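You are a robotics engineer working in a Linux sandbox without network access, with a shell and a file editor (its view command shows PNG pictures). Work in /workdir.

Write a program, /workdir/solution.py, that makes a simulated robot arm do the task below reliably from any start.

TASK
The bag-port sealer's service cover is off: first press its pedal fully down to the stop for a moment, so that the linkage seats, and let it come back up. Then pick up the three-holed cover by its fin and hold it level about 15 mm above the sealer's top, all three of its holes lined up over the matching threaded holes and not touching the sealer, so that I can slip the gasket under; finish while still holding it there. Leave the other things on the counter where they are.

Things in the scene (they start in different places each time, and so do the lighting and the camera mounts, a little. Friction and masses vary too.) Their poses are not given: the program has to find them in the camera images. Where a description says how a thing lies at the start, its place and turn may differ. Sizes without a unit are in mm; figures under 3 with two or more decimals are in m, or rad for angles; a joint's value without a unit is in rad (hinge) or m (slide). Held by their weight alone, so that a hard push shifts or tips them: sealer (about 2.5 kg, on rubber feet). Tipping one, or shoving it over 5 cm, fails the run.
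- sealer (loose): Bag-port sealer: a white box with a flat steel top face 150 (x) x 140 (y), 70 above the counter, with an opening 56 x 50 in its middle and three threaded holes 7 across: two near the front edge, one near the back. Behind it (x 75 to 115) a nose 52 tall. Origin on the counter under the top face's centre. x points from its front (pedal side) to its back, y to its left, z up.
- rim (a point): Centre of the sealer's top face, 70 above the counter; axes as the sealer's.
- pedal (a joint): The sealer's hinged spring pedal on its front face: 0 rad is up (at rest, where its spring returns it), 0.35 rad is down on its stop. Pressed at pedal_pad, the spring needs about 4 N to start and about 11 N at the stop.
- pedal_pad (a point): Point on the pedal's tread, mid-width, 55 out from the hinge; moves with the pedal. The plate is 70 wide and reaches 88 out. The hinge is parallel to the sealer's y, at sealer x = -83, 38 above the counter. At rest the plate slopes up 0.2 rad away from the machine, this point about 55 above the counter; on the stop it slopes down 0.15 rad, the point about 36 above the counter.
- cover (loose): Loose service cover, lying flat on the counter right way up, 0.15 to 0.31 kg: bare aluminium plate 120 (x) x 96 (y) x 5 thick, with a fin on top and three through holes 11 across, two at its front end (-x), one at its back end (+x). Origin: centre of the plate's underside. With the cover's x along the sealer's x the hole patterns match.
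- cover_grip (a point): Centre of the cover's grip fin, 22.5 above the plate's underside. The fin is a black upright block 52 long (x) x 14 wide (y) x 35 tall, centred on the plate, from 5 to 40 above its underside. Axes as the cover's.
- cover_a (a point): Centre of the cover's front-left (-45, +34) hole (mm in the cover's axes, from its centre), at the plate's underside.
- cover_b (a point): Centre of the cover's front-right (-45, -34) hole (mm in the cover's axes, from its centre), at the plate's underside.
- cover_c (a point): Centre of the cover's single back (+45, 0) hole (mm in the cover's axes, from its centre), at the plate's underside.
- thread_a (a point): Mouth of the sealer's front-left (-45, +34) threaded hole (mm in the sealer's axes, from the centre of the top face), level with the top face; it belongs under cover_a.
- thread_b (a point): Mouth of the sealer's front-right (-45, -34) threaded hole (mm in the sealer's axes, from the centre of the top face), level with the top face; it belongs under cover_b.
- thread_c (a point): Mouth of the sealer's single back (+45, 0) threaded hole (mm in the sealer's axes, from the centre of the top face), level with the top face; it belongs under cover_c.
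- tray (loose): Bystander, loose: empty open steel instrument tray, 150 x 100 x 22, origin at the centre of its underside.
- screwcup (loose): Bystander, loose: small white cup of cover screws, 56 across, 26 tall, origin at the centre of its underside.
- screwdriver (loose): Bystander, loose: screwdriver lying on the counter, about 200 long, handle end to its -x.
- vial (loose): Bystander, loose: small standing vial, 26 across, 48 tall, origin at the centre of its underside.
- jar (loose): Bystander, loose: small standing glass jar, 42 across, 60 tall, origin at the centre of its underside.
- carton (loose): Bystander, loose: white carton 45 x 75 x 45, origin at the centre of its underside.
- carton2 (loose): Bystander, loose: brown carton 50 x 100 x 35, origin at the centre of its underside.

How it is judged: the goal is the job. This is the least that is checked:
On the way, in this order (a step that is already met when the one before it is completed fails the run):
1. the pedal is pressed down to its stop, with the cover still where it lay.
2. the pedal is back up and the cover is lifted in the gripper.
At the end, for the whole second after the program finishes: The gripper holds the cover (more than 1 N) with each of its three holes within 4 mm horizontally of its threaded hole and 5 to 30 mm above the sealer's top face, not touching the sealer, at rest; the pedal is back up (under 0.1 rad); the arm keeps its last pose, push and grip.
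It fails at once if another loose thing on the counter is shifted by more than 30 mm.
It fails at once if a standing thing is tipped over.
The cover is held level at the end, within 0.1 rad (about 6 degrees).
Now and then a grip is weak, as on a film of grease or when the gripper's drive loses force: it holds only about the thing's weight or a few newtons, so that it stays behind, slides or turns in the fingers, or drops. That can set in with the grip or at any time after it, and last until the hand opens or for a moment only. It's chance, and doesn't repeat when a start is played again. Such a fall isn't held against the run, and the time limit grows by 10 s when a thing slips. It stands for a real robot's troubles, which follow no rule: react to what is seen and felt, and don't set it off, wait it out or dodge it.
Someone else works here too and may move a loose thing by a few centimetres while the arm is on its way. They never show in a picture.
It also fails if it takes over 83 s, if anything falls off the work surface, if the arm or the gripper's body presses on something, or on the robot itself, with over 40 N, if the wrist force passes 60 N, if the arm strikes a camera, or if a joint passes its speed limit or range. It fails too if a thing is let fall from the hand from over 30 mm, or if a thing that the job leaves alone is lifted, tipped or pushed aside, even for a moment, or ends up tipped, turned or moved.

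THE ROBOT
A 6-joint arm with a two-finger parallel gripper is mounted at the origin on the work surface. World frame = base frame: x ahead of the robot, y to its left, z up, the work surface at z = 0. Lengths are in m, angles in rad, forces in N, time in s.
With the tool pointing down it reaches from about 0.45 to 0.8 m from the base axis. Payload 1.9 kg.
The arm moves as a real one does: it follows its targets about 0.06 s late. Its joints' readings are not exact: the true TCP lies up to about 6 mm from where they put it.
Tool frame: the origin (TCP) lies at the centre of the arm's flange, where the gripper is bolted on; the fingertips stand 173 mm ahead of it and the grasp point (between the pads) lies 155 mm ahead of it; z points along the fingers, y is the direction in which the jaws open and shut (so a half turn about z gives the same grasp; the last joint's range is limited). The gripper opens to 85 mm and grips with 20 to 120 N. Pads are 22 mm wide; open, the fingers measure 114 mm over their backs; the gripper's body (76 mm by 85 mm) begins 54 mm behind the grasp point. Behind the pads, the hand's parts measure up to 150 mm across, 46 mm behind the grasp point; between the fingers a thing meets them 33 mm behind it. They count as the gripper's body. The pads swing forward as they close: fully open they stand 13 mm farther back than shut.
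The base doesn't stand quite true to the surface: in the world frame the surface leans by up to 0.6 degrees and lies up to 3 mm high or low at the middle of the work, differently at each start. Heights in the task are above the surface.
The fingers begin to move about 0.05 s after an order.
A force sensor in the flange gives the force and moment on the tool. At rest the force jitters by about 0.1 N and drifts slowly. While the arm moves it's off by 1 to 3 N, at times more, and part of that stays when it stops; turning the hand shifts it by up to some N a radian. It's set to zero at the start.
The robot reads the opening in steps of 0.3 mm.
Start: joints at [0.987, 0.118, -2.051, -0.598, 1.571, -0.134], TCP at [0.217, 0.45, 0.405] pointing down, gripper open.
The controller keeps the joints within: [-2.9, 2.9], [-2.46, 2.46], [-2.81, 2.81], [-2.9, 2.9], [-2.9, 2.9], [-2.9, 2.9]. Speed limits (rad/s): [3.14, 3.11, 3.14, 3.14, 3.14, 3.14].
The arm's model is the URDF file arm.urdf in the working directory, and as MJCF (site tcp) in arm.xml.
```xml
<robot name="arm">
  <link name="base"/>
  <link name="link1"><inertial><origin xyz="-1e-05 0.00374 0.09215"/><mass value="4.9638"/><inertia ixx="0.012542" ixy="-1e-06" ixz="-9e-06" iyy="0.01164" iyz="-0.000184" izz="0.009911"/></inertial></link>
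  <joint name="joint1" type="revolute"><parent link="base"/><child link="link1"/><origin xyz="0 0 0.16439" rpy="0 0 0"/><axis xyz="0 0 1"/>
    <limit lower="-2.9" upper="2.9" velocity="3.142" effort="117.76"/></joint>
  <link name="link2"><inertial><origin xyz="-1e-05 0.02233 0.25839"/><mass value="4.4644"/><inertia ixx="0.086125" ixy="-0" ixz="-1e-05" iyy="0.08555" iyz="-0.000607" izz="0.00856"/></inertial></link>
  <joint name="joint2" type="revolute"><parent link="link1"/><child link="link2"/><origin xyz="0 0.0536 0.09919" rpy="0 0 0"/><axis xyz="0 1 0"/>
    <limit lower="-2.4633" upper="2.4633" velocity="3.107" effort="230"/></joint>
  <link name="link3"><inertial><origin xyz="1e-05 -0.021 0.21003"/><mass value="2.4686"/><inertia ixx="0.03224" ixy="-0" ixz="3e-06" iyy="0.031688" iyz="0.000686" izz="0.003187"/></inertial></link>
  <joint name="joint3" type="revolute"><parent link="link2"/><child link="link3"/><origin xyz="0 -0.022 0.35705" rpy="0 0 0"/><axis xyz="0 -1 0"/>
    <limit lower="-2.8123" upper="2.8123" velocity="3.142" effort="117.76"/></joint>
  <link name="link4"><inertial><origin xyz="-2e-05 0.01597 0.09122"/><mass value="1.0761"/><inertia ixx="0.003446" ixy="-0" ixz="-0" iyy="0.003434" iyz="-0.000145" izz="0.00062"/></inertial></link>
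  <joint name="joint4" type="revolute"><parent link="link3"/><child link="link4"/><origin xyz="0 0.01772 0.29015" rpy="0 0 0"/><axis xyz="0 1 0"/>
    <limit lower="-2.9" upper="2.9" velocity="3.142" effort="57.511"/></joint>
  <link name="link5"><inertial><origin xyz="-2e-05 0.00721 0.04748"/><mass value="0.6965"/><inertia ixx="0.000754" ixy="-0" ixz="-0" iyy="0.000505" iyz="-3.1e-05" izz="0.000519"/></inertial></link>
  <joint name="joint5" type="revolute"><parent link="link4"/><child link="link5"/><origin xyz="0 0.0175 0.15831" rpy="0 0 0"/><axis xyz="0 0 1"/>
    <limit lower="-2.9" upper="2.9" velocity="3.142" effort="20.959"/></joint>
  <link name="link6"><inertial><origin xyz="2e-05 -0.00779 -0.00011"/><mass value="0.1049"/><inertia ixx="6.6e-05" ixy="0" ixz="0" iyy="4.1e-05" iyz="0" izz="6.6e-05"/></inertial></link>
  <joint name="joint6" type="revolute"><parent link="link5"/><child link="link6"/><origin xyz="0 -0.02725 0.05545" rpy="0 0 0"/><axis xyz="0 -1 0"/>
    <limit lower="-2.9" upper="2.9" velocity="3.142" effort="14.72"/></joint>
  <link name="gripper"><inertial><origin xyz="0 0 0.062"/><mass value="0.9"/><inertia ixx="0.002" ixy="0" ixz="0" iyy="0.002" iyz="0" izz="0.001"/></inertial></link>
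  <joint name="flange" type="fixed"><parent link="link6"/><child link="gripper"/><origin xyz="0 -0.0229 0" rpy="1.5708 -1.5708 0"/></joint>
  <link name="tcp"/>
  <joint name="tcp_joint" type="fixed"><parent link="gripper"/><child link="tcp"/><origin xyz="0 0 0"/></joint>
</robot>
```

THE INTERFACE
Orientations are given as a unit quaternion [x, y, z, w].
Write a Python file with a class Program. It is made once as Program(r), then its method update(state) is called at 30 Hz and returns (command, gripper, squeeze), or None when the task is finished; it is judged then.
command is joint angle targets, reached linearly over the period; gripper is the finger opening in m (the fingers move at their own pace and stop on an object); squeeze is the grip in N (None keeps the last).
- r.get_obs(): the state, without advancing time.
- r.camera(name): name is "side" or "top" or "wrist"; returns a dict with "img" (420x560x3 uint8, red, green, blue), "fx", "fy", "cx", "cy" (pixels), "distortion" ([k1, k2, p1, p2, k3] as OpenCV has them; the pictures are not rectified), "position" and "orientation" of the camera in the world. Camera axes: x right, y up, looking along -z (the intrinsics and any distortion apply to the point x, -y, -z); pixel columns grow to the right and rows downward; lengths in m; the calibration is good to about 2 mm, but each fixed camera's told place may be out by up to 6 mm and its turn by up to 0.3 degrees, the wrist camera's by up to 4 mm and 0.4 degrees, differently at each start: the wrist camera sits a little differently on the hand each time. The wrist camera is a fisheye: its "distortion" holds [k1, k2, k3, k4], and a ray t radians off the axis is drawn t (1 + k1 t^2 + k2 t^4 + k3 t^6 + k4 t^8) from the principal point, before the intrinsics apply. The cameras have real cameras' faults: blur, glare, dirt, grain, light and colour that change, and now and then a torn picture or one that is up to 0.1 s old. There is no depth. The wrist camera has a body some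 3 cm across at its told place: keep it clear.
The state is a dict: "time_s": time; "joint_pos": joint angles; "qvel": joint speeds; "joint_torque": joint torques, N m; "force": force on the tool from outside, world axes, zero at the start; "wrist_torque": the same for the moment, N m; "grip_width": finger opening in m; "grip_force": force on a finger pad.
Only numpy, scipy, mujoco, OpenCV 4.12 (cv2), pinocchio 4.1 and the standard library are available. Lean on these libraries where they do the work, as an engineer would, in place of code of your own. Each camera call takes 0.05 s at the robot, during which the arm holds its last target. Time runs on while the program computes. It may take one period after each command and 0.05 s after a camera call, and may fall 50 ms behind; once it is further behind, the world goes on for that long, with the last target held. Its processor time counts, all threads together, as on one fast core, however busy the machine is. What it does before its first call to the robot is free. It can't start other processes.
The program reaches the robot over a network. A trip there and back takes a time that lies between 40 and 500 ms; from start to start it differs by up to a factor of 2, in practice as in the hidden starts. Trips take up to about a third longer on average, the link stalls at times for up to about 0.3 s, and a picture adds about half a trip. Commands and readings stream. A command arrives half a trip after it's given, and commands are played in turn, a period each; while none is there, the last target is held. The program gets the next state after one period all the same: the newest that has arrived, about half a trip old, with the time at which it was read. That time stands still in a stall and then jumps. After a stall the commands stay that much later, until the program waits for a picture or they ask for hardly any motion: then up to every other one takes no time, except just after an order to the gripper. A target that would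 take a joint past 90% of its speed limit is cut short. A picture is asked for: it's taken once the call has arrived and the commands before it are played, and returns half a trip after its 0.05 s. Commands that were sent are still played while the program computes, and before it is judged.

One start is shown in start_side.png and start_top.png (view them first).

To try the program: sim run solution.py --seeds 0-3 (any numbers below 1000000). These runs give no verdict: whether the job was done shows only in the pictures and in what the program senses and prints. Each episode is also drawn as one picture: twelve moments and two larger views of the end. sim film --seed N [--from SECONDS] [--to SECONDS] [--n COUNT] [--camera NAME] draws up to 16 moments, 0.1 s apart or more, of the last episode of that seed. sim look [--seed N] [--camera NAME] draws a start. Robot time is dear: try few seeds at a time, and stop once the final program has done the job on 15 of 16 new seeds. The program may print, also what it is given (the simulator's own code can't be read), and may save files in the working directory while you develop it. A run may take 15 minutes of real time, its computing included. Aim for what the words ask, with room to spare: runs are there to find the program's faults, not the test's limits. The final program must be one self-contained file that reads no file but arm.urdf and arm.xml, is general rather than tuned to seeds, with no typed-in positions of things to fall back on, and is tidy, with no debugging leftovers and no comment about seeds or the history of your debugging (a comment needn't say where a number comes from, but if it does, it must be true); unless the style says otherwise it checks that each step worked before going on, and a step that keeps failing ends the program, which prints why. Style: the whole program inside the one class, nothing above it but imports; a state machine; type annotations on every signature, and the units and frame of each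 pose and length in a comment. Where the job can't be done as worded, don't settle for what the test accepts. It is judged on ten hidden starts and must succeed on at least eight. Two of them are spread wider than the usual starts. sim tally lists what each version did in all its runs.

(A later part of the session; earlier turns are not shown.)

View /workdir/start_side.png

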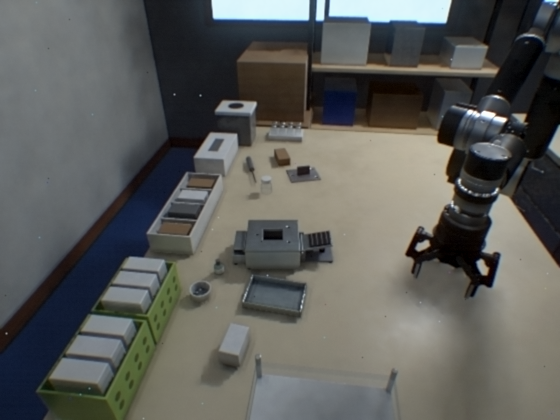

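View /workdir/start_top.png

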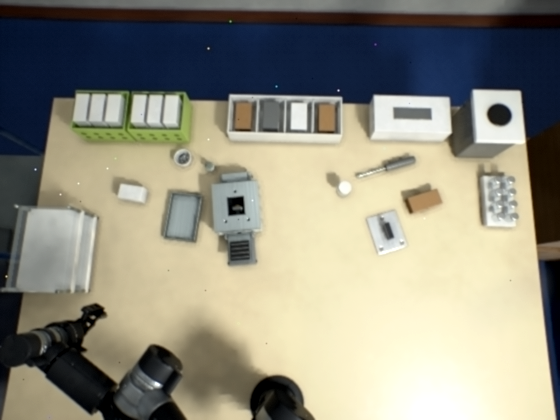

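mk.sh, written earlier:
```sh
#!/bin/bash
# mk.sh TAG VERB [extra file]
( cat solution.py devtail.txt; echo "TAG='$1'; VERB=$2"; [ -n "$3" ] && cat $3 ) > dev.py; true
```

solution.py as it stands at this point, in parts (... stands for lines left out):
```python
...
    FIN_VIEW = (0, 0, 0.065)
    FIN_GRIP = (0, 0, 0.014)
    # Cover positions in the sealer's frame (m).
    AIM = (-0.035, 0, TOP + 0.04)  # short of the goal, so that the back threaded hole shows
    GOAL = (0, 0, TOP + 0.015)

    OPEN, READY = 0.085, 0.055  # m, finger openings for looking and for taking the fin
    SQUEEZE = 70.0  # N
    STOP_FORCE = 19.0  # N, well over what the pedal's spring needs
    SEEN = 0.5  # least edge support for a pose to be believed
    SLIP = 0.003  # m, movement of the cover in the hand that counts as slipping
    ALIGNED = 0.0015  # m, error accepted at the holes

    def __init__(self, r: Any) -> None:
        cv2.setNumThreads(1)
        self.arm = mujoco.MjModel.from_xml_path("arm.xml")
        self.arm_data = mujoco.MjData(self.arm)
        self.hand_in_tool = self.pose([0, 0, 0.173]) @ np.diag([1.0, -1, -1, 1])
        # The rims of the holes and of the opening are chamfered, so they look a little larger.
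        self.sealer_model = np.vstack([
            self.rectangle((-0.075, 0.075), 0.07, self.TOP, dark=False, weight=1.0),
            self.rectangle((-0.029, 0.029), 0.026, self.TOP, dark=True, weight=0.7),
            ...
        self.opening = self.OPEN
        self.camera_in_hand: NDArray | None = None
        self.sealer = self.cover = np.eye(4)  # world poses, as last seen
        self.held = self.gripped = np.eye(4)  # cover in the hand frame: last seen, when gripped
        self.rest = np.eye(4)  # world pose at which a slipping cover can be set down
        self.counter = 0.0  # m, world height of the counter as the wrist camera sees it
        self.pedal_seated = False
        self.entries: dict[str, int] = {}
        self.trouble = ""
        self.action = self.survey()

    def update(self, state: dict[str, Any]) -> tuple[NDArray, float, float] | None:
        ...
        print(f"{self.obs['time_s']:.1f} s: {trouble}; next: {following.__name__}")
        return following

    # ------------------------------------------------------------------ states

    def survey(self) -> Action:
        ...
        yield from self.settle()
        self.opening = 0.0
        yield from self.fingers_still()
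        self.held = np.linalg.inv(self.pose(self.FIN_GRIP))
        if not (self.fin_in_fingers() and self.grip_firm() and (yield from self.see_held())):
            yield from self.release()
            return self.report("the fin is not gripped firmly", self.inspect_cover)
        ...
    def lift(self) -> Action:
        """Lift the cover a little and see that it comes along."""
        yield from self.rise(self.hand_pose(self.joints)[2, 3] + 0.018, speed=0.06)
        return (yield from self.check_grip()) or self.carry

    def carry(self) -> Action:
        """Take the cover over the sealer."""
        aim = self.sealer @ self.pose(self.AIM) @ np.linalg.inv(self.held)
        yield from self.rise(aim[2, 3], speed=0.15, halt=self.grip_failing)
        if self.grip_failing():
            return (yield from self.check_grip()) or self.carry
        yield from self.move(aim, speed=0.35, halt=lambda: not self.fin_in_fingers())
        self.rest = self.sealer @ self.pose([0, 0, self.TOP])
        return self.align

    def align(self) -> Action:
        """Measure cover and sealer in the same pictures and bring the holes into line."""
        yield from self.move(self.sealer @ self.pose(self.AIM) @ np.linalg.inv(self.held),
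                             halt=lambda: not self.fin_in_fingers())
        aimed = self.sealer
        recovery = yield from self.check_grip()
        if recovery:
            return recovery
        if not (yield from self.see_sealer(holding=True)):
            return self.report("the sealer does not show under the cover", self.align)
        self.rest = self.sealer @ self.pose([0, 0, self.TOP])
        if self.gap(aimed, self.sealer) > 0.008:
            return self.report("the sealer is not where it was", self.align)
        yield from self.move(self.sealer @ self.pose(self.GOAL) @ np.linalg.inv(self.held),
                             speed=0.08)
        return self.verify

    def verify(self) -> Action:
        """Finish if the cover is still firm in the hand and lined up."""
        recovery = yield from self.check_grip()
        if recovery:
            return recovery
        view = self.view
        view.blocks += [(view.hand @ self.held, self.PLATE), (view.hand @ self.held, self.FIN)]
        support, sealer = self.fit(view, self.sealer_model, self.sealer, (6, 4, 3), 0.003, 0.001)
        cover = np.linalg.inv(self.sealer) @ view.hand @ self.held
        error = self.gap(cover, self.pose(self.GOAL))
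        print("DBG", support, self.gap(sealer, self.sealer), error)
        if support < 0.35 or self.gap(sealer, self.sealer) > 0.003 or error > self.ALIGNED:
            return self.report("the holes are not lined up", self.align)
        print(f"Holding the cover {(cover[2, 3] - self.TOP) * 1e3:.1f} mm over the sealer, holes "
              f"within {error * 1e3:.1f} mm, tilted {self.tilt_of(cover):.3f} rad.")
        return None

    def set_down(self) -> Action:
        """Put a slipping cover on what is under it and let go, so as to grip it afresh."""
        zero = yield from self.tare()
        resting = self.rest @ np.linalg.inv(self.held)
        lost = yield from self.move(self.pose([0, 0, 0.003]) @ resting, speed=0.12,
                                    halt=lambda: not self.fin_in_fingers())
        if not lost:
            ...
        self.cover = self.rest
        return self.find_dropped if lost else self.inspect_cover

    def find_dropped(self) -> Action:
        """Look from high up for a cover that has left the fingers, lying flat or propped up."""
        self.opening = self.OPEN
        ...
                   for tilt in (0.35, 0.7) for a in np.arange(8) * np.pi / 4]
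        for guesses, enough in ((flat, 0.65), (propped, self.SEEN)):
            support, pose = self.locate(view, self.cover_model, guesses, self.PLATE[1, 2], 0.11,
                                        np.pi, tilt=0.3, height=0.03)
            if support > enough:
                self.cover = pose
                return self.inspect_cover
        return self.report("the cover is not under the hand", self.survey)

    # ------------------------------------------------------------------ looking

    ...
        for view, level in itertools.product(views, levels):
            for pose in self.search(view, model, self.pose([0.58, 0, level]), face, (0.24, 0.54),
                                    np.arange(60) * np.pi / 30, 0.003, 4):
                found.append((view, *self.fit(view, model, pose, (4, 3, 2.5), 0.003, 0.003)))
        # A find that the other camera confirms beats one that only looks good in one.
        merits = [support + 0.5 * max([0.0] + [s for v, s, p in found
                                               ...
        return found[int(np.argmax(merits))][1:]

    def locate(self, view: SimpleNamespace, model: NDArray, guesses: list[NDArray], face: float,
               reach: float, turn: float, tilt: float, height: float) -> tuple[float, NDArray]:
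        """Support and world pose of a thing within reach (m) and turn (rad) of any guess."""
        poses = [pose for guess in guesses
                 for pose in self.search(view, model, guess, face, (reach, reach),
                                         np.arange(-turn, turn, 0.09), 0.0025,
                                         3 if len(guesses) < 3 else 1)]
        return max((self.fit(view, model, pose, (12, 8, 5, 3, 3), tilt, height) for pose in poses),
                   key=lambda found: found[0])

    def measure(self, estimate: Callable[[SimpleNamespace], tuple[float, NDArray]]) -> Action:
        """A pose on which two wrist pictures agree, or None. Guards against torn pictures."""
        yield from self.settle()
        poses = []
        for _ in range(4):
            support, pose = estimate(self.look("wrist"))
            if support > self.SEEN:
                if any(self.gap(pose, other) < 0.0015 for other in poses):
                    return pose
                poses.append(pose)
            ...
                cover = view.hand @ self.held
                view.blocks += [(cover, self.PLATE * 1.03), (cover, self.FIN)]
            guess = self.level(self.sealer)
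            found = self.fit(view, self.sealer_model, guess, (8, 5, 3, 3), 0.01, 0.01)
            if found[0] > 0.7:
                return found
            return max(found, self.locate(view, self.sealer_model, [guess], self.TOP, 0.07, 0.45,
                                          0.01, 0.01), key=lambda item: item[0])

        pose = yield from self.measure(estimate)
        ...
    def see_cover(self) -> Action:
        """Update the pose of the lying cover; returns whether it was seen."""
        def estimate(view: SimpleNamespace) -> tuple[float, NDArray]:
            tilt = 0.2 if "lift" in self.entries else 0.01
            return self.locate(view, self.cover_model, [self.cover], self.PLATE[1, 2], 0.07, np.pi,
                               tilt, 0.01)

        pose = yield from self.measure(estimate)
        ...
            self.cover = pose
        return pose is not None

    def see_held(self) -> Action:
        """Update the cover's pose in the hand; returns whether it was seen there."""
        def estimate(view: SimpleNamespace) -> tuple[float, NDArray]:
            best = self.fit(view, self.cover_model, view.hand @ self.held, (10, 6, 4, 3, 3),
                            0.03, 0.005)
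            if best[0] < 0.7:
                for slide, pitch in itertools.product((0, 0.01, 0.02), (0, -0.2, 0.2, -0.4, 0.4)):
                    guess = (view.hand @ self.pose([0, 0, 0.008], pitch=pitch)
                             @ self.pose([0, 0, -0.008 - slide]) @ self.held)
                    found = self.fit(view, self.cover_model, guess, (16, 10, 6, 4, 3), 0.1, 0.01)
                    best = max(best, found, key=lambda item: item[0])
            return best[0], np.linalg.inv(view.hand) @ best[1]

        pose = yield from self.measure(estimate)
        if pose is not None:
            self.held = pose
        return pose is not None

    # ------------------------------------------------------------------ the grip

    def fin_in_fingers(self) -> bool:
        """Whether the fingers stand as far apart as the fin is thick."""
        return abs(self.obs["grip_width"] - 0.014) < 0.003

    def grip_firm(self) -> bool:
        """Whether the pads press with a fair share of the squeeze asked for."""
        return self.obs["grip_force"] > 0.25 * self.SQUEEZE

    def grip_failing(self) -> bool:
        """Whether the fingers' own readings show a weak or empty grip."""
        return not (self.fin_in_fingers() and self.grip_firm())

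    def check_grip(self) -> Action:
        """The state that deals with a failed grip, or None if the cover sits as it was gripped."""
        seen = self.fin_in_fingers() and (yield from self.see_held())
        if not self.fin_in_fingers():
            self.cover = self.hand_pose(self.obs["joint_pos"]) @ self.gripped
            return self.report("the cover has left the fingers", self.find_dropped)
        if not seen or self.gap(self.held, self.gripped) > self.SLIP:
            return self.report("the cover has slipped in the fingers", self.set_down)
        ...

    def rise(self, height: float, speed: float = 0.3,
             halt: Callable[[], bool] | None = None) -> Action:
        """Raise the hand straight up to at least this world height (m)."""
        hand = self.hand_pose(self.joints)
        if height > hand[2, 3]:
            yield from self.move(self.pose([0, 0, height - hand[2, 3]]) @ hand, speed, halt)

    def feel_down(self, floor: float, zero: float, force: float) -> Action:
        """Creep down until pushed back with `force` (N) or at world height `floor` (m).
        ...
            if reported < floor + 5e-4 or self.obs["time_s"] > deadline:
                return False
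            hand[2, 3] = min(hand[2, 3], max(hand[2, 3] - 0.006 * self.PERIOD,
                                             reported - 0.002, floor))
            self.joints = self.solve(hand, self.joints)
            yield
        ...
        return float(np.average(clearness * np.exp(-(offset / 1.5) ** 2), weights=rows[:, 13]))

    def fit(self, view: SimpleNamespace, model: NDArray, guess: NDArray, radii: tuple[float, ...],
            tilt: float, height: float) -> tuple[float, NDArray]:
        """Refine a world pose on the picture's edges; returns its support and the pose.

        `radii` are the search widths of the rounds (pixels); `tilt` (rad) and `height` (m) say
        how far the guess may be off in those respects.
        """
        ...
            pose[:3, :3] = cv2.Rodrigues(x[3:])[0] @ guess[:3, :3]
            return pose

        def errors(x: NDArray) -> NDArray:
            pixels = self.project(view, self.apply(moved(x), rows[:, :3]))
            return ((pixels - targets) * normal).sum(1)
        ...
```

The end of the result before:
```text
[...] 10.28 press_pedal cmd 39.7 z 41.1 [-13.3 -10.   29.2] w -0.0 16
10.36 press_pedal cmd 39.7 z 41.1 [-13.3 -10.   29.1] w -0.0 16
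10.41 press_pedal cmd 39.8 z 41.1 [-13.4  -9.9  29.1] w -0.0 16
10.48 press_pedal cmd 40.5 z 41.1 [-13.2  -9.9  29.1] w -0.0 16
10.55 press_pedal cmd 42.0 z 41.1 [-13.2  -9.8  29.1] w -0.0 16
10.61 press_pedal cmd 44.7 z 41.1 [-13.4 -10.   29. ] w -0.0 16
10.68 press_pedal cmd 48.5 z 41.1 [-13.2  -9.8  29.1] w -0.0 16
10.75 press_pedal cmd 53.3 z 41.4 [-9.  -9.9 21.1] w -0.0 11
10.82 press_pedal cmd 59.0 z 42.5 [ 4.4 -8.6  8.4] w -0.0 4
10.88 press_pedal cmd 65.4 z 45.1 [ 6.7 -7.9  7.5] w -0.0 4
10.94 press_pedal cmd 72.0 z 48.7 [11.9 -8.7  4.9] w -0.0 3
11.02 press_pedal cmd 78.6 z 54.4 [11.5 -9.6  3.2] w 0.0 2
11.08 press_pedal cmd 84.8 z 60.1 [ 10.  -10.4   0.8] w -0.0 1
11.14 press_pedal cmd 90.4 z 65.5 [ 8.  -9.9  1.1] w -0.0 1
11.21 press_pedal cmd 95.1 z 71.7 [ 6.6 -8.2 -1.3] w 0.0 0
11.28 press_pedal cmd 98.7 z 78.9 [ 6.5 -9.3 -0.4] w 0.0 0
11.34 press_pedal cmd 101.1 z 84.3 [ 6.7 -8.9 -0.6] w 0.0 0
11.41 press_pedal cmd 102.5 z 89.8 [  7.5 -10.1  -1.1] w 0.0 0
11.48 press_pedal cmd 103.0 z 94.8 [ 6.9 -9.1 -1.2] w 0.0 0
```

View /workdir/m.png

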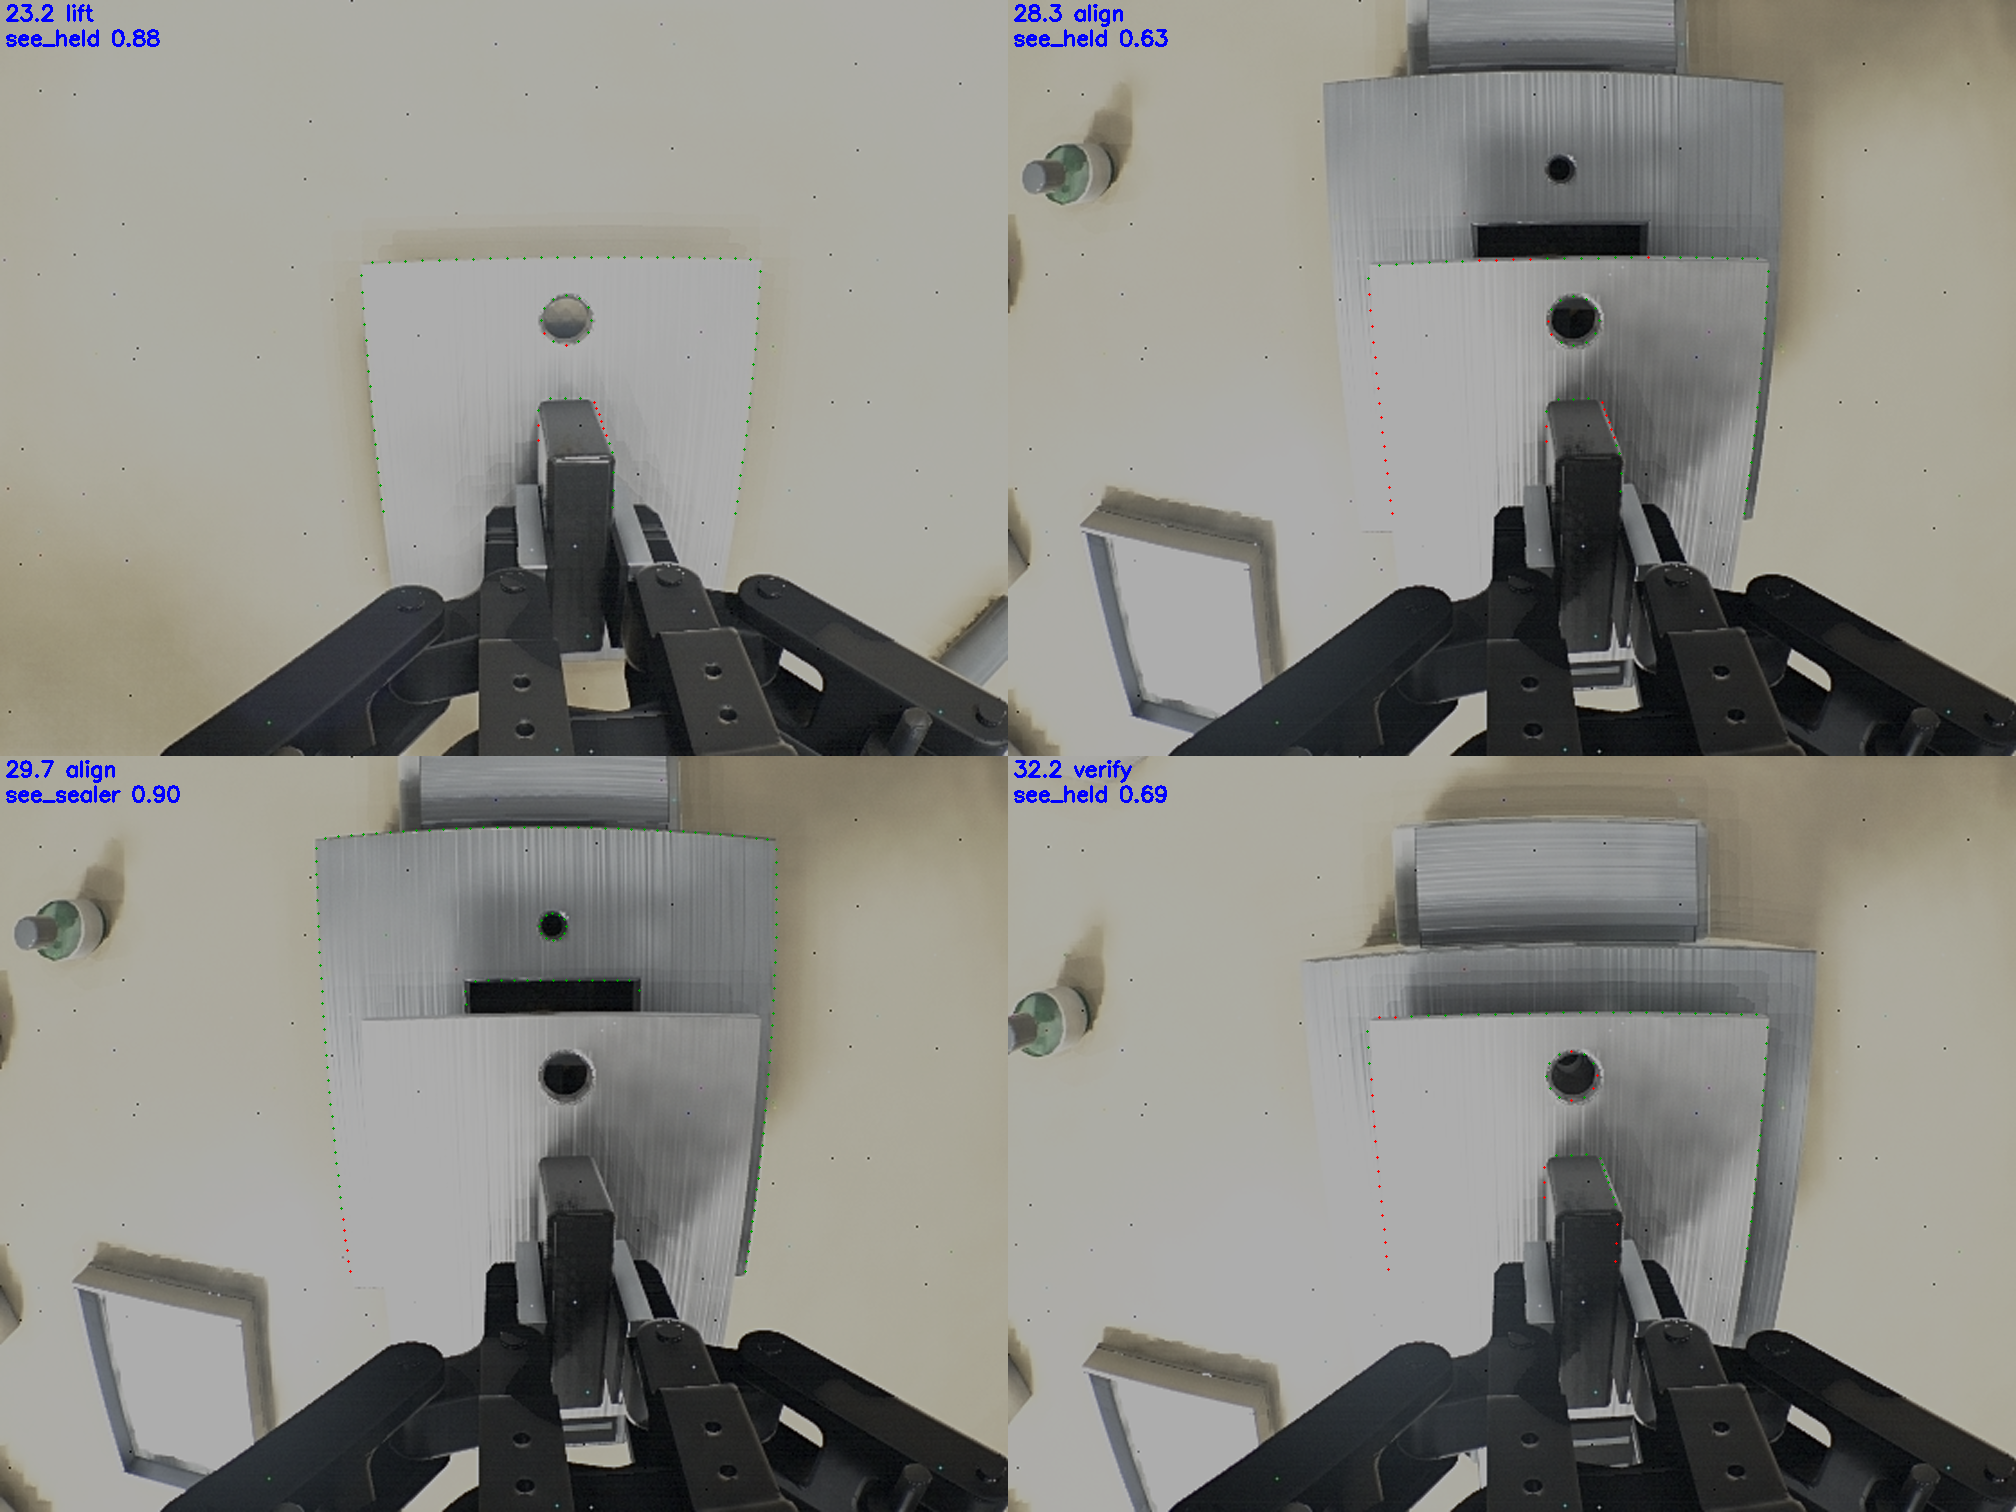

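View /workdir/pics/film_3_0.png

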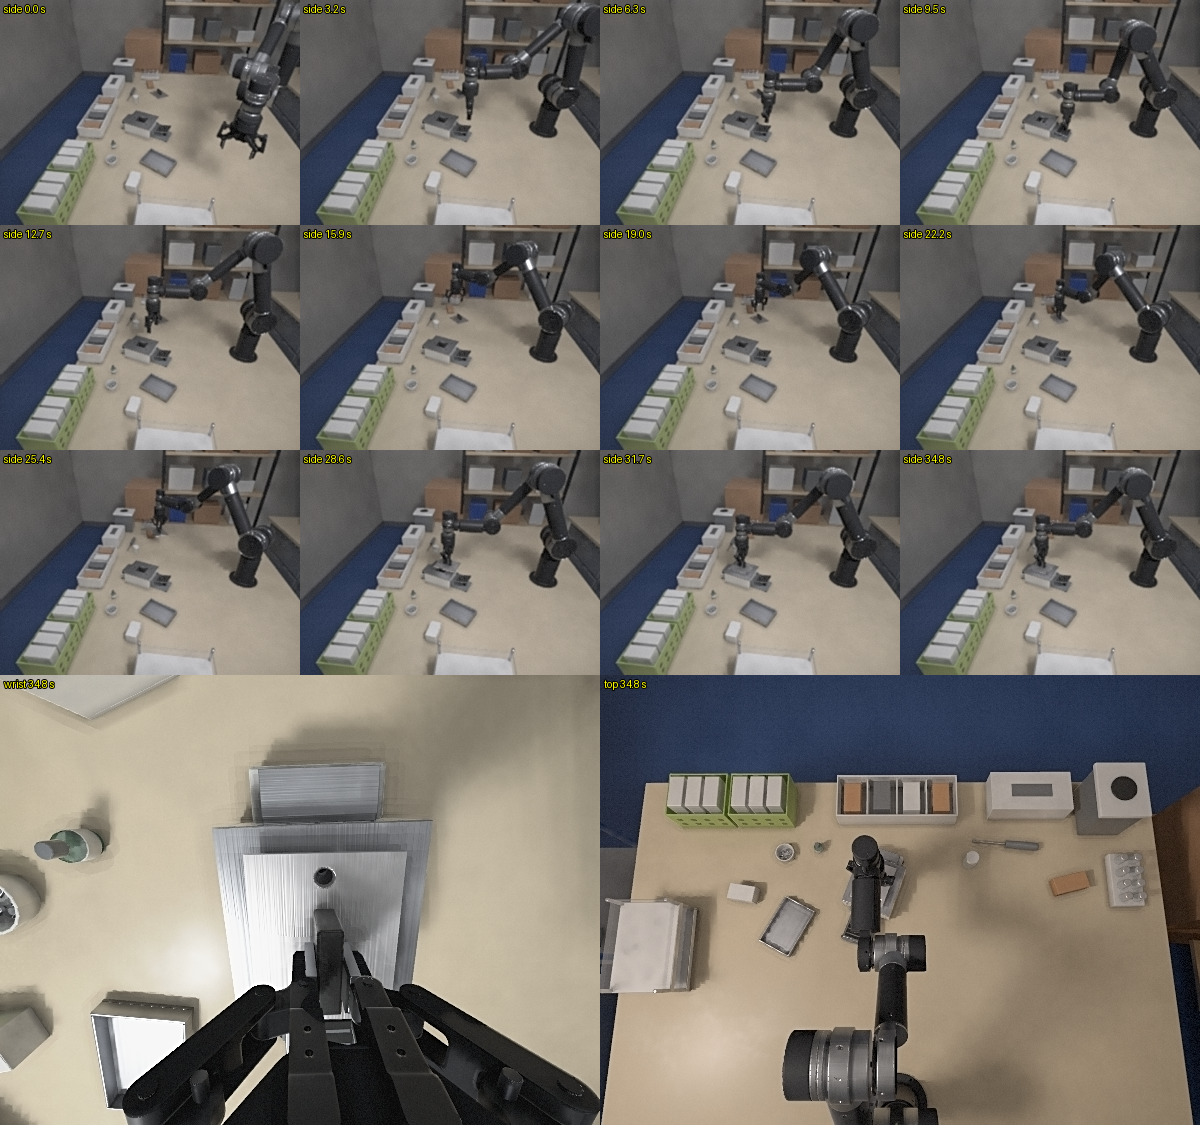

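```bash
cd /workdir; cat > ed.py <<'E'
def edit(pairs,f='solution.py'):
    s=open(f).read()
    for a,b in pairs:
        if isinstance(a,tuple):
            i=s.index(a[0]); j=s.index(a[1],i); s=s[:i]+b+s[j:]
        else:
            assert s.count(a)==1,(s.count(a),a); s=s.replace(a,b)
    open(f,'w').write(s)
E
python - <<'E'
from ed import edit
edit([
('AIM = (-0.035, 0, TOP + 0.04)  #','AIM = (-0.035, -0.014, TOP + 0.04)  #'),
('STOP_FORCE = 19.0','STOP_FORCE = 16.0'),
('reported - 0.002, floor','reported - 0.0018, floor'),
('    SLIP = 0.003 ','    SLIP = 0.0025 '),
('''error accepted at the holes
''','''error accepted at the holes

    # How far a fit may stray from its guess: along (m) and about (rad) the thing's x, y and z.
    ON_COUNTER = (1, 1, 0.003, 0.003, 0.003, 1)
    STANDING = (1, 1, 0.01, 0.01, 0.01, 1)
    FALLEN = (1, 1, 0.03, 0.2, 0.2, 1)
    GRIPPED = (1, 1, 0.005, 0.02, 0.05, 1)
    BETWEEN_PADS = (1, 1e-4, 0.005, 0.001, 0.05, 0.001)
'''),
('''        self.pedal_seated = False
''','''        self.pedal_seated = False
        self.pads_known = False  # whether the plane in which the pads hold the fin is measured
        self.view = SimpleNamespace()  # the latest picture
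'''),
('(4, 3, 2.5), 0.003, 0.003)','(4, 3, 2.5), self.ON_COUNTER)'),
('turn: float, tilt: float, height: float) -> tuple[float, NDArray]:','turn: float, slack: ArrayLike) -> tuple[float, NDArray]:'),
('(12, 8, 5, 3, 3), tilt, height)','(12, 8, 5, 3, 3), slack)'),
('np.pi, tilt=0.3, height=0.03)','np.pi, self.FALLEN)'),
('(8, 5, 3, 3), 0.01, 0.01)','(8, 5, 3, 3), self.STANDING)'),
('''0.45,
                                          0.01, 0.01)''','''0.45,
                                          self.STANDING)'''),
('''            tilt = 0.2 if "lift" in self.entries else 0.01
''','''            slack = self.FALLEN if "find_dropped" in self.entries else self.STANDING
'''),
('''                               tilt, 0.01)''','''                               slack)'''),
('''            tilt: float, height: float) -> tuple[float, NDArray]:
        """Refine''','''            slack: ArrayLike) -> tuple[float, NDArray]:
        """Refine'''),
(('        `radii` are the search','        def errors'),'''        `radii` are the search widths of the rounds (pixels); `slack` says how far the guess may
        be off along (m) and about (rad) its own axes.
        """
        prior = 1 / np.array(slack)

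        def moved(x: NDArray) -> NDArray:
            step = np.eye(4)
            step[:3, :3], step[:3, 3] = cv2.Rodrigues(x[3:])[0], x[:3]
            return guess @ step

'''),
('''    def measure(self, estimate: Callable[[SimpleNamespace], tuple[float, NDArray]]) -> Action:''',
'''    def measure(self, estimate: Callable[[SimpleNamespace], tuple[float, NDArray]],
                least: float = SEEN) -> Action:'''),
('''            if support > self.SEEN:
                if any''','''            if support > least:
                if any'''),
(('    def see_held','    # -------------------------------'),'''    def see_held(self) -> Action:
        """Update the cover's pose in the hand; returns whether it was seen there."""
        def estimate(view: SimpleNamespace) -> tuple[float, NDArray]:
            slack = self.BETWEEN_PADS if self.pads_known else self.GRIPPED
            best = self.fit(view, self.cover_model, view.hand @ self.held, (10, 6, 4, 3), slack)
            if best[0] < 0.6:
                for slide, pitch in itertools.product((0, 0.015), (0, -0.2, 0.2, -0.4, 0.4)):
                    guess = (view.hand @ self.held @ self.pose([0, 0, 0.022 - slide], pitch=pitch)
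                             @ self.pose([0, 0, -0.022]))
                    found = self.fit(view, self.cover_model, guess, (16, 10, 6, 3), slack)
                    if found[0] > best[0] + 0.05:
                        best = found
            return best[0], np.linalg.inv(view.hand) @ best[1]

        # Over the sealer the plate's outline is metal on metal and may show only in part.
        pose = yield from self.measure(estimate, least=0.35)
        if pose is not None:
            self.held = pose
        return pose is not None

'''),
('''        self.held = np.linalg.inv(self.pose(self.FIN_GRIP))
''','''        self.held = self.first_held
'''),
('''        self.held = self.gripped = np.eye(4)  # cover in the hand frame: last seen, when gripped
''','''        # The cover in the hand frame: at a good grip, at the present grip's start, as last seen.
        self.good_grip = self.gripped = self.held = np.linalg.inv(self.pose(self.FIN_GRIP))
'''),
('self.held = self.first_held','self.held = self.good_grip'),
('''        return (yield from self.check_grip()) or self.carry

    def carry''','''        recovery = yield from self.check_grip()
        if recovery:
            return recovery
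        self.good_grip = self.gripped = self.held
        self.pads_known = True
        return self.carry

    def carry'''),
(('        aim = self.sealer @ self.pose(self.AIM)','    def align'),'''        aim = self.sealer @ self.pose(self.AIM) @ np.linalg.inv(self.held)
        droop = 0.08 * np.sin(self.tilt_of(self.cover))
        if (yield from self.rise(aim[2, 3] + droop, speed=0.15, halt=self.grip_failing)):
            return (yield from self.check_grip()) or self.carry
        if (yield from self.move(aim, speed=0.35, halt=self.cover_lost)):
            return (yield from self.check_grip()) or self.carry
        self.rest = self.sealer @ self.pose([0, 0, self.TOP])
        return self.align

'''),
('''                             halt=lambda: not self.fin_in_fingers())
        aimed''','''                             speed=0.15, halt=self.cover_lost)
        aimed'''),
('''                             speed=0.08)
        return self.verify''','''                             speed=0.08, halt=self.cover_lost)
        return self.verify'''),
(('        support, sealer = self.fit(view, self.sealer_model, self.sealer, (6','    def set_down'),'''        support, sealer = self.fit(view, self.sealer_model, self.sealer, (6, 4, 3),
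                                   (1, 1, 5e-4, 0.002, 0.002, 1))
        print("DBG", support, self.gap(sealer, self.sealer))
        if support < 0.35 or self.gap(sealer, self.sealer) > 0.003:
            return self.report("the sealer is not where it was", self.align)
        cover = np.linalg.inv(self.sealer @ self.pose(self.GOAL)) @ view.hand @ self.held
        offsets = self.apply(cover, self.HOLES) - self.HOLES
        error = np.linalg.norm(offsets[:, :2], axis=1).max()
        if error > self.ALIGNED or np.abs(offsets[:, 2]).max() > 0.003:
            return self.report("the holes are not lined up", self.align)
        print(f"Holding the cover {(self.GOAL[2] - self.TOP + cover[2, 3]) * 1e3:.1f} mm over the "
              f"sealer, holes within {error * 1e3:.1f} mm, tilted {self.tilt_of(cover):.3f} rad.")
        return None

'''),
(('        lost = yield from self.move(self.pose([0, 0, 0.003])','    def find_dropped'),'''        halted = yield from self.move(
            self.pose([0, 0, 0.003]) @ resting, speed=0.08,
            halt=lambda: self.cover_lost() or self.obs["force"][2] - zero > 10)
        if not halted:
            yield from self.feel_down(resting[2, 3], zero, 6.0)
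        yield from self.release()
        if halted:
            return self.find_dropped
        self.cover = self.rest
        return self.inspect_cover

'''),
('''    def grip_failing(self) -> bool:''','''    def cover_lost(self) -> bool:
        """Whether the fingers are empty. While they are not, notes where the cover is."""
        if self.fin_in_fingers():
            self.cover = self.hand_pose(self.obs["joint_pos"]) @ self.held
        return not self.fin_in_fingers()

    def grip_failing(self) -> bool:'''),
('return not (self.fin_in_fingers() and self.grip_firm())\n','return self.cover_lost() or not self.grip_firm()\n'),
('''        if not self.fin_in_fingers():
            self.cover = self.hand_pose(self.obs["joint_pos"]) @ self.gripped
''','''        if self.cover_lost():
'''),
('''        """Raise the hand straight up to at least this world height (m)."""
        hand = self.hand_pose(self.joints)
        if height > hand[2, 3]:
            yield from self.move(self.pose([0, 0, height - hand[2, 3]]) @ hand, speed, halt)
''','''        """Raise the hand straight up to at least this world height (m); returns as move does."""
        hand = self.hand_pose(self.joints)
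        return height > hand[2, 3] and (
            yield from self.move(self.pose([0, 0, height - hand[2, 3]]) @ hand, speed, halt))
'''),
('return abs(self.obs["grip_width"] - 0.014) < 0.003','return 0.009 < self.obs["grip_width"] < 0.0165'),
])
edit([('def measure(s, est):','def measure(s, est, **k):'),('super().measure(e)','super().measure(e,**k)')],'devtail.txt')
E
./mk.sh b 1; sim run dev.py --seeds 1-4
```

```text
seed 1: ran (28.23 s, 1.43 s of it while the program computed)
  peaks (forces smoothed over 0.04 s; joint_speed as a share of its limit): {'wrist_N': 33.9, 'joint_speed': 0.57}
  printed:
    0.0 -> inspect_sealer
       3.5 see_sealer 0.90 [557.2 136.8   3.8] yaw 0.321 [0.001 0.002] w 85.1 F 0
       3.8 see_sealer 0.90 [557.2 136.8   3.8] yaw 0.321 [-0.001  0.001] w 85.1 F 0
    3.6 -> press_pedal
       5.1 see_sealer 0.91 [557.4 137.5   4.3] yaw 0.322 [-0.001  0.001] w 0.0 F 0
       5.4 see_sealer 0.89 [557.4 137.5   4.2] yaw 0.322 [-0.001  0.002] w 0.0 F 0
    Pedal on its stop with 28 N, -1.7 mm from the height seen.
    10.5 -> check_pedal
       11.7 see_sealer 0.91 [557.2 136.8   3.9] yaw 0.321 [-0.001  0.001] w 85.1 F 0
       12.0 see_sealer 0.91 [557.1 136.7   3.7] yaw 0.321 [-0.001  0.001] w 85.1 F 0
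    11.8 -> inspect_cover
       14.5 see_cover 0.89 [ 503.1 -278.6    3.8] yaw -2.222 [0.002 0.006] w 85.1 F 0
       14.8 see_cover 0.89 [ 503.1 -278.6    4. ] yaw -2.222 [0.002 0.005] w 85.1 F 0
    14.6 -> grasp
       16.1 see_cover 0.82 [ 502.2 -278.3    4.6] yaw -2.219 [0.002 0.005] w 55.1 F 0
       16.5 see_cover 0.83 [ 502.2 -278.3    4.6] yaw -2.219 [0.002 0.006] w 55.1 F 0
       19.1 see_held 0.81 [ -0.1   2.2 -13.7] yaw 0.000 [0.002 0.004] w 12.7 F 70
       19.4 see_held 0.81 [ -0.1   2.2 -13.7] yaw -0.000 [0.001 0.004] w 12.7 F 70
    19.2 -> lift
       20.4 see_held 0.72 [  0.5   2.3 -13.6] yaw -0.004 [-0.003  0.004] w 12.7 F 70
       20.7 see_held 0.73 [  0.5   2.3 -13.6] yaw -0.004 [-0.001  0.004] w 12.7 F 70
    20.4 -> carry
    24.0 -> align
       24.3 see_held 0.64 [  0.1   2.3 -13.7] yaw -0.004 [0.    0.004] w 12.7 F 70
       24.6 see_held 0.63 [  0.3   2.3 -13.5] yaw -0.004 [0.006 0.004] w 12.7 F 70
       24.9 see_sealer 0.91 [557.1 137.    3.7] yaw 0.318 [ 0.001 -0.001] w 12.7 F 70
       25.1 see_sealer 0.89 [557.1 136.9   3.9] yaw 0.319 [ 0.001 -0.001] w 12.7 F 70
    26.2 -> verify
       26.5 see_held 0.76 [ -0.2   2.4 -13.2] yaw -0.003 [0.009 0.004] w 12.7 F 70
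       26.8 see_held 0.75 [ -0.1   2.4 -13.2] yaw -0.003 [0.008 0.004] w 12.7 F 70
    DBG 0.851356815174611 0.0009204267495059081
    Holding the cover 15.2 mm over the sealer, holes within 0.2 mm, tilted 0.002 rad.
    saved d/run_b_28837.pkl
seed 2: ran (42.58 s, 2.76 s of it while the program computed)
  peaks (forces smoothed over 0.04 s; joint_speed as a share of its limit): {'wrist_N': 33.07, 'joint_speed': 0.57}; upsets: ['cover was moved 19 mm at 15.8 s']
  printed:
    0.0 -> inspect_sealer
       4.5 see_sealer 0.89 [642.3 -64.7   2.7] yaw -0.283 [-0.005  0.   ] w 85.1 F 0
       4.9 see_sealer 0.91 [642.2 -64.7   2.7] yaw -0.283 [-0.004 -0.001] w 85.1 F 0
    4.7 -> press_pedal
       6.4 see_sealer 0.89 [642.3 -64.1   2.6] yaw -0.279 [0.    0.004] w 0.0 F 0
       6.7 see_sealer 0.88 [642.3 -63.9   3.1] yaw -0.280 [-0.001  0.   ] w 0.0 F 0
    Pedal on its stop with 27 N, -2.0 mm from the height seen.
    12.1 -> check_pedal
       13.5 see_sealer 0.89 [642.2 -64.8   2.6] yaw -0.283 [-0.005  0.001] w 85.1 F 0
       13.8 see_sealer 0.89 [642.2 -64.8   2.6] yaw -0.283 [-0.004  0.002] w 85.1 F 0
    13.5 -> inspect_cover
       17.2 see_cover 0.87 [ 421.3 -401.9   -0.8] yaw 2.641 [-0.    -0.001] w 85.1 F 0
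       17.6 see_cover 0.86 [ 421.3 -401.9   -0.8] yaw 2.641 [ 0.002 -0.002] w 85.1 F 0
    17.4 -> grasp
       19.0 see_cover 0.85 [ 420.9 -401.6   -0.6] yaw 2.644 [ 0.    -0.004] w 55.1 F 0
       19.4 see_cover 0.85 [ 420.9 -401.7   -0.6] yaw 2.643 [ 0.    -0.003] w 55.1 F 0
       22.1 see_held 0.85 [ -0.2  -1.3 -13.9] yaw -0.003 [-0.     0.007] w 14.0 F 7
       22.4 see_held 0.88 [ -0.2  -1.3 -14. ] yaw -0.004 [-0.002  0.006] w 14.0 F 6
    22.1 -> lift
       23.4 see_held 0.82 [  0.9  -1.3 -32.7] yaw -0.004 [0.003 0.006] w 13.7 F 7
       23.9 see_held 0.85 [  0.3  -1.3 -32.4] yaw -0.004 [0.003 0.005] w 13.7 F 7
    23.9 s: the cover has slipped in the fingers; next: set_down
    23.6 -> set_down
    25.4 -> inspect_cover
       26.9 see_cover 0.93 [ 421.8 -399.1   -0.7] yaw 2.640 [-0.   -0.01] w 85.1 F 0
       27.4 see_cover 0.93 [ 421.8 -399.1   -0.9] yaw 2.640 [-0.    -0.011] w 85.1 F 0
    27.1 -> grasp
       28.9 see_cover 0.85 [ 421.7 -398.8   -0.6] yaw 2.643 [-0.001 -0.008] w 55.1 F 0
       29.3 see_cover 0.82 [ 4.213e+02 -3.987e+02 -3.000e-01] yaw 2.642 [-0.002 -0.007] w 55.1 F 0
       32.2 see_held 0.86 [ -0.6  -1.1 -14.5] yaw -0.003 [-0.002  0.004] w 12.7 F 71
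       32.5 see_held 0.86 [ -0.6  -1.1 -14.4] yaw -0.003 [-0.002  0.004] w 12.7 F 71
    32.2 -> lift
       33.5 see_held 0.90 [ -0.6  -1.2 -14.6] yaw -0.003 [-0.006  0.004] w 12.7 F 70
       33.8 see_held 0.90 [ -0.6  -1.2 -14.6] yaw -0.003 [-0.007  0.003] w 12.7 F 70
    33.5 -> carry
    37.9 -> align
       38.5 see_held 0.75 [ -0.1  -1.2 -13.9] yaw -0.003 [0.004 0.003] w 12.7 F 70
       38.8 see_held 0.75 [ -0.1  -1.1 -13.9] yaw -0.003 [0.002 0.003] w 12.7 F 70
       39.1 see_sealer 0.91 [641.9 -64.6   3.5] yaw -0.282 [-0.001  0.001] w 12.7 F 70
       39.4 see_sealer 0.92 [641.9 -64.6   3.5] yaw -0.283 [-0.002  0.001] w 12.7 F 70
    40.4 -> verify
       40.8 see_held 0.80 [ -0.1  -1.1 -13.8] yaw -0.003 [0.005 0.003] w 12.7 F 70
       41.1 see_held 0.80 [ -0.1  -1.1 -13.8] yaw -0.003 [0.005 0.003] w 12.7 F 70
    DBG 0.8525774181235385 0.0006305611992004233
    Holding the cover 14.9 mm over the sealer, holes within 0.1 mm, tilted 0.003 rad.
    saved d/run_b_80679.pkl
seed 3: ran (35.15 s, 1.29 s of it while the program computed)
  peaks (forces smoothed over 0.04 s; joint_speed as a share of its limit): {'wrist_N': 29.94, 'joint_speed': 0.57}; upsets: ['cover was moved 25 mm at 5.7 s']
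  printed:
    0.0 -> inspect_sealer
       4.8 see_sealer 0.90 [634.2 -83.    3.5] yaw 0.065 [-0.006 -0.001] w 85.1 F 0
       5.2 see_sealer 0.91 [634.1 -83.    3.5] yaw 0.065 [-0.005  0.001] w 85.1 F 0
    4.9 -> press_pedal
       6.6 see_sealer 0.89 [634.1 -82.5   3.5] yaw 0.066 [-0.002  0.001] w 0.0 F 0
       7.0 see_sealer 0.91 [634.2 -82.5   3.6] yaw 0.065 [-0.002  0.   ] w 0.0 F 0
    Pedal on its stop with 24 N, -4.1 mm from the height seen.
    13.9 -> check_pedal
       15.6 see_sealer 0.90 [634.2 -83.    3.6] yaw 0.064 [-0.006 -0.001] w 85.1 F 0
       15.9 see_sealer 0.92 [634.3 -83.    3.5] yaw 0.064 [-0.006 -0.   ] w 85.1 F 0
    15.6 -> inspect_cover
       19.1 see_cover 0.90 [ 477.4 -317.1    0.5] yaw -2.653 [-0.006  0.003] w 85.1 F 0
       19.6 see_cover 0.90 [ 477.4 -317.1    0.6] yaw -2.653 [-0.006  0.003] w 85.1 F 0
    19.3 -> grasp
       21.1 see_cover 0.87 [ 476.9 -316.6    1. ] yaw -2.653 [-0.008  0.006] w 55.1 F 0
       21.6 see_cover 0.86 [ 477.  -316.6    0.9] yaw -2.652 [-0.008  0.006] w 55.1 F 0
       24.4 see_held 0.91 [  0.1  -0.7 -13.7] yaw -0.001 [0.006 0.001] w 12.7 F 71
       24.8 see_held 0.90 [  0.1  -0.7 -13.7] yaw -0.001 [0.006 0.001] w 12.7 F 71
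    24.5 -> lift
       26.0 see_held 0.92 [  0.2  -0.6 -13.6] yaw -0.001 [0.008 0.001] w 12.7 F 71
       26.4 see_held 0.92 [  0.2  -0.6 -13.6] yaw -0.001 [0.008 0.001] w 12.7 F 71
    26.0 -> carry
    30.0 -> align
       30.6 see_held 0.81 [  0.3  -0.6 -13.6] yaw -0.001 [0.006 0.001] w 12.7 F 71
       31.0 see_held 0.81 [  0.3  -0.6 -13.6] yaw -0.001 [0.007 0.001] w 12.7 F 71
       31.3 see_sealer 0.92 [633.6 -83.5   4.6] yaw 0.067 [-0.     0.001] w 12.7 F 71
       31.7 see_sealer 0.92 [633.6 -83.5   4.6] yaw 0.067 [-0.     0.001] w 12.7 F 71
    32.7 -> verify
       33.3 see_held 0.90 [  0.2  -0.6 -13.8] yaw -0.001 [0.003 0.001] w 12.7 F 71
       33.7 see_held 0.90 [  0.2  -0.6 -13.8] yaw -0.001 [0.003 0.001] w 12.7 F 71
    DBG 0.8390949484159579 0.0007343670402079147
    Holding the cover 14.5 mm over the sealer, holes within 0.1 mm, tilted 0.004 rad.
    saved d/run_b_84104.pkl
seed 4: ran (30.68 s, 1.59 s of it while the program computed)
  peaks (forces smoothed over 0.04 s; joint_speed as a share of its limit): {'wrist_N': 34.93, 'joint_speed': 0.57}
  printed:
    0.1 -> inspect_sealer
       4.7 see_sealer 0.95 [614.4 -78.6   3.9] yaw -0.283 [-0.002  0.   ] w 85.1 F 0
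       5.0 see_sealer 0.94 [614.4 -78.6   3.9] yaw -0.283 [-0.002  0.001] w 85.1 F 0
    4.8 -> press_pedal
       6.4 see_sealer 0.90 [614.7 -77.9   4. ] yaw -0.285 [-0.     0.001] w 0.0 F 0
       6.6 see_sealer 0.92 [614.7 -77.9   4.1] yaw -0.285 [-0.     0.001] w 0.0 F 0
    Pedal on its stop with 28 N, +1.5 mm from the height seen.
    11.1 -> check_pedal
       12.4 see_sealer 0.91 [614.2 -78.6   3.6] yaw -0.283 [-0.002 -0.001] w 85.1 F 0
       12.7 see_sealer 0.94 [614.2 -78.6   3.7] yaw -0.284 [-0.001  0.001] w 85.1 F 0
    12.4 -> inspect_cover
       16.1 see_cover 0.88 [ 499.1 -340.7    3.9] yaw 2.512 [0.003 0.002] w 85.1 F 0
       16.5 see_cover 0.87 [ 499.1 -340.7    3.9] yaw 2.512 [0.003 0.002] w 85.1 F 0
    16.2 -> grasp
       17.8 see_cover 0.84 [ 499.1 -340.1    4.3] yaw 2.513 [0.003 0.002] w 55.1 F 0
       18.1 see_cover 0.85 [ 499.1 -340.1    4.4] yaw 2.513 [0.002 0.003] w 55.1 F 0
       20.7 see_held 0.87 [ -0.7  -0.4 -13.6] yaw 0.006 [0.002 0.011] w 13.0 F 72
       21.0 see_held 0.86 [ -0.6  -0.4 -13.6] yaw 0.006 [0.001 0.011] w 13.0 F 72
    20.8 -> lift
       22.0 see_held 0.74 [ -0.3  -0.6 -13.7] yaw 0.012 [0.002 0.019] w 13.0 F 72
       22.2 see_held 0.74 [ -0.3  -0.5 -13.7] yaw 0.011 [0.002 0.018] w 13.0 F 72
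    22.0 -> carry
    26.4 -> align
       26.8 see_held 0.70 [ -0.6  -0.5 -13.2] yaw 0.011 [0.007 0.018] w 13.0 F 72
       27.0 see_held 0.70 [ -0.7  -0.5 -13.2] yaw 0.011 [0.007 0.018] w 13.0 F 72
       27.3 see_sealer 0.93 [614.  -78.8   3.6] yaw -0.283 [0.    0.002] w 13.0 F 72
       27.5 see_sealer 0.93 [614.  -78.8   3.6] yaw -0.283 [-0.     0.003] w 13.0 F 72
    28.6 -> verify
       29.0 see_held 0.74 [ -0.7  -0.6 -13.4] yaw 0.011 [0.009 0.018] w 13.0 F 72
       29.2 see_held 0.74 [ -0.7  -0.6 -13.4] yaw 0.011 [0.009 0.018] w 13.0 F 72
    DBG 0.8578621503411029 0.00046143601112567755
    Holding the cover 14.6 mm over the sealer, holes within 0.1 mm, tilted 0.002 rad.
    saved d/run_b_89316.pkl
seed 1 drawn, picture: /workdir/pics/film_7_1.png
seed 2 drawn, picture: /workdir/pics/film_7_2.png
seed 3 drawn, picture: /workdir/pics/film_7_3.png
seed 4 drawn, picture: /workdir/pics/film_7_4.png
4 run
```

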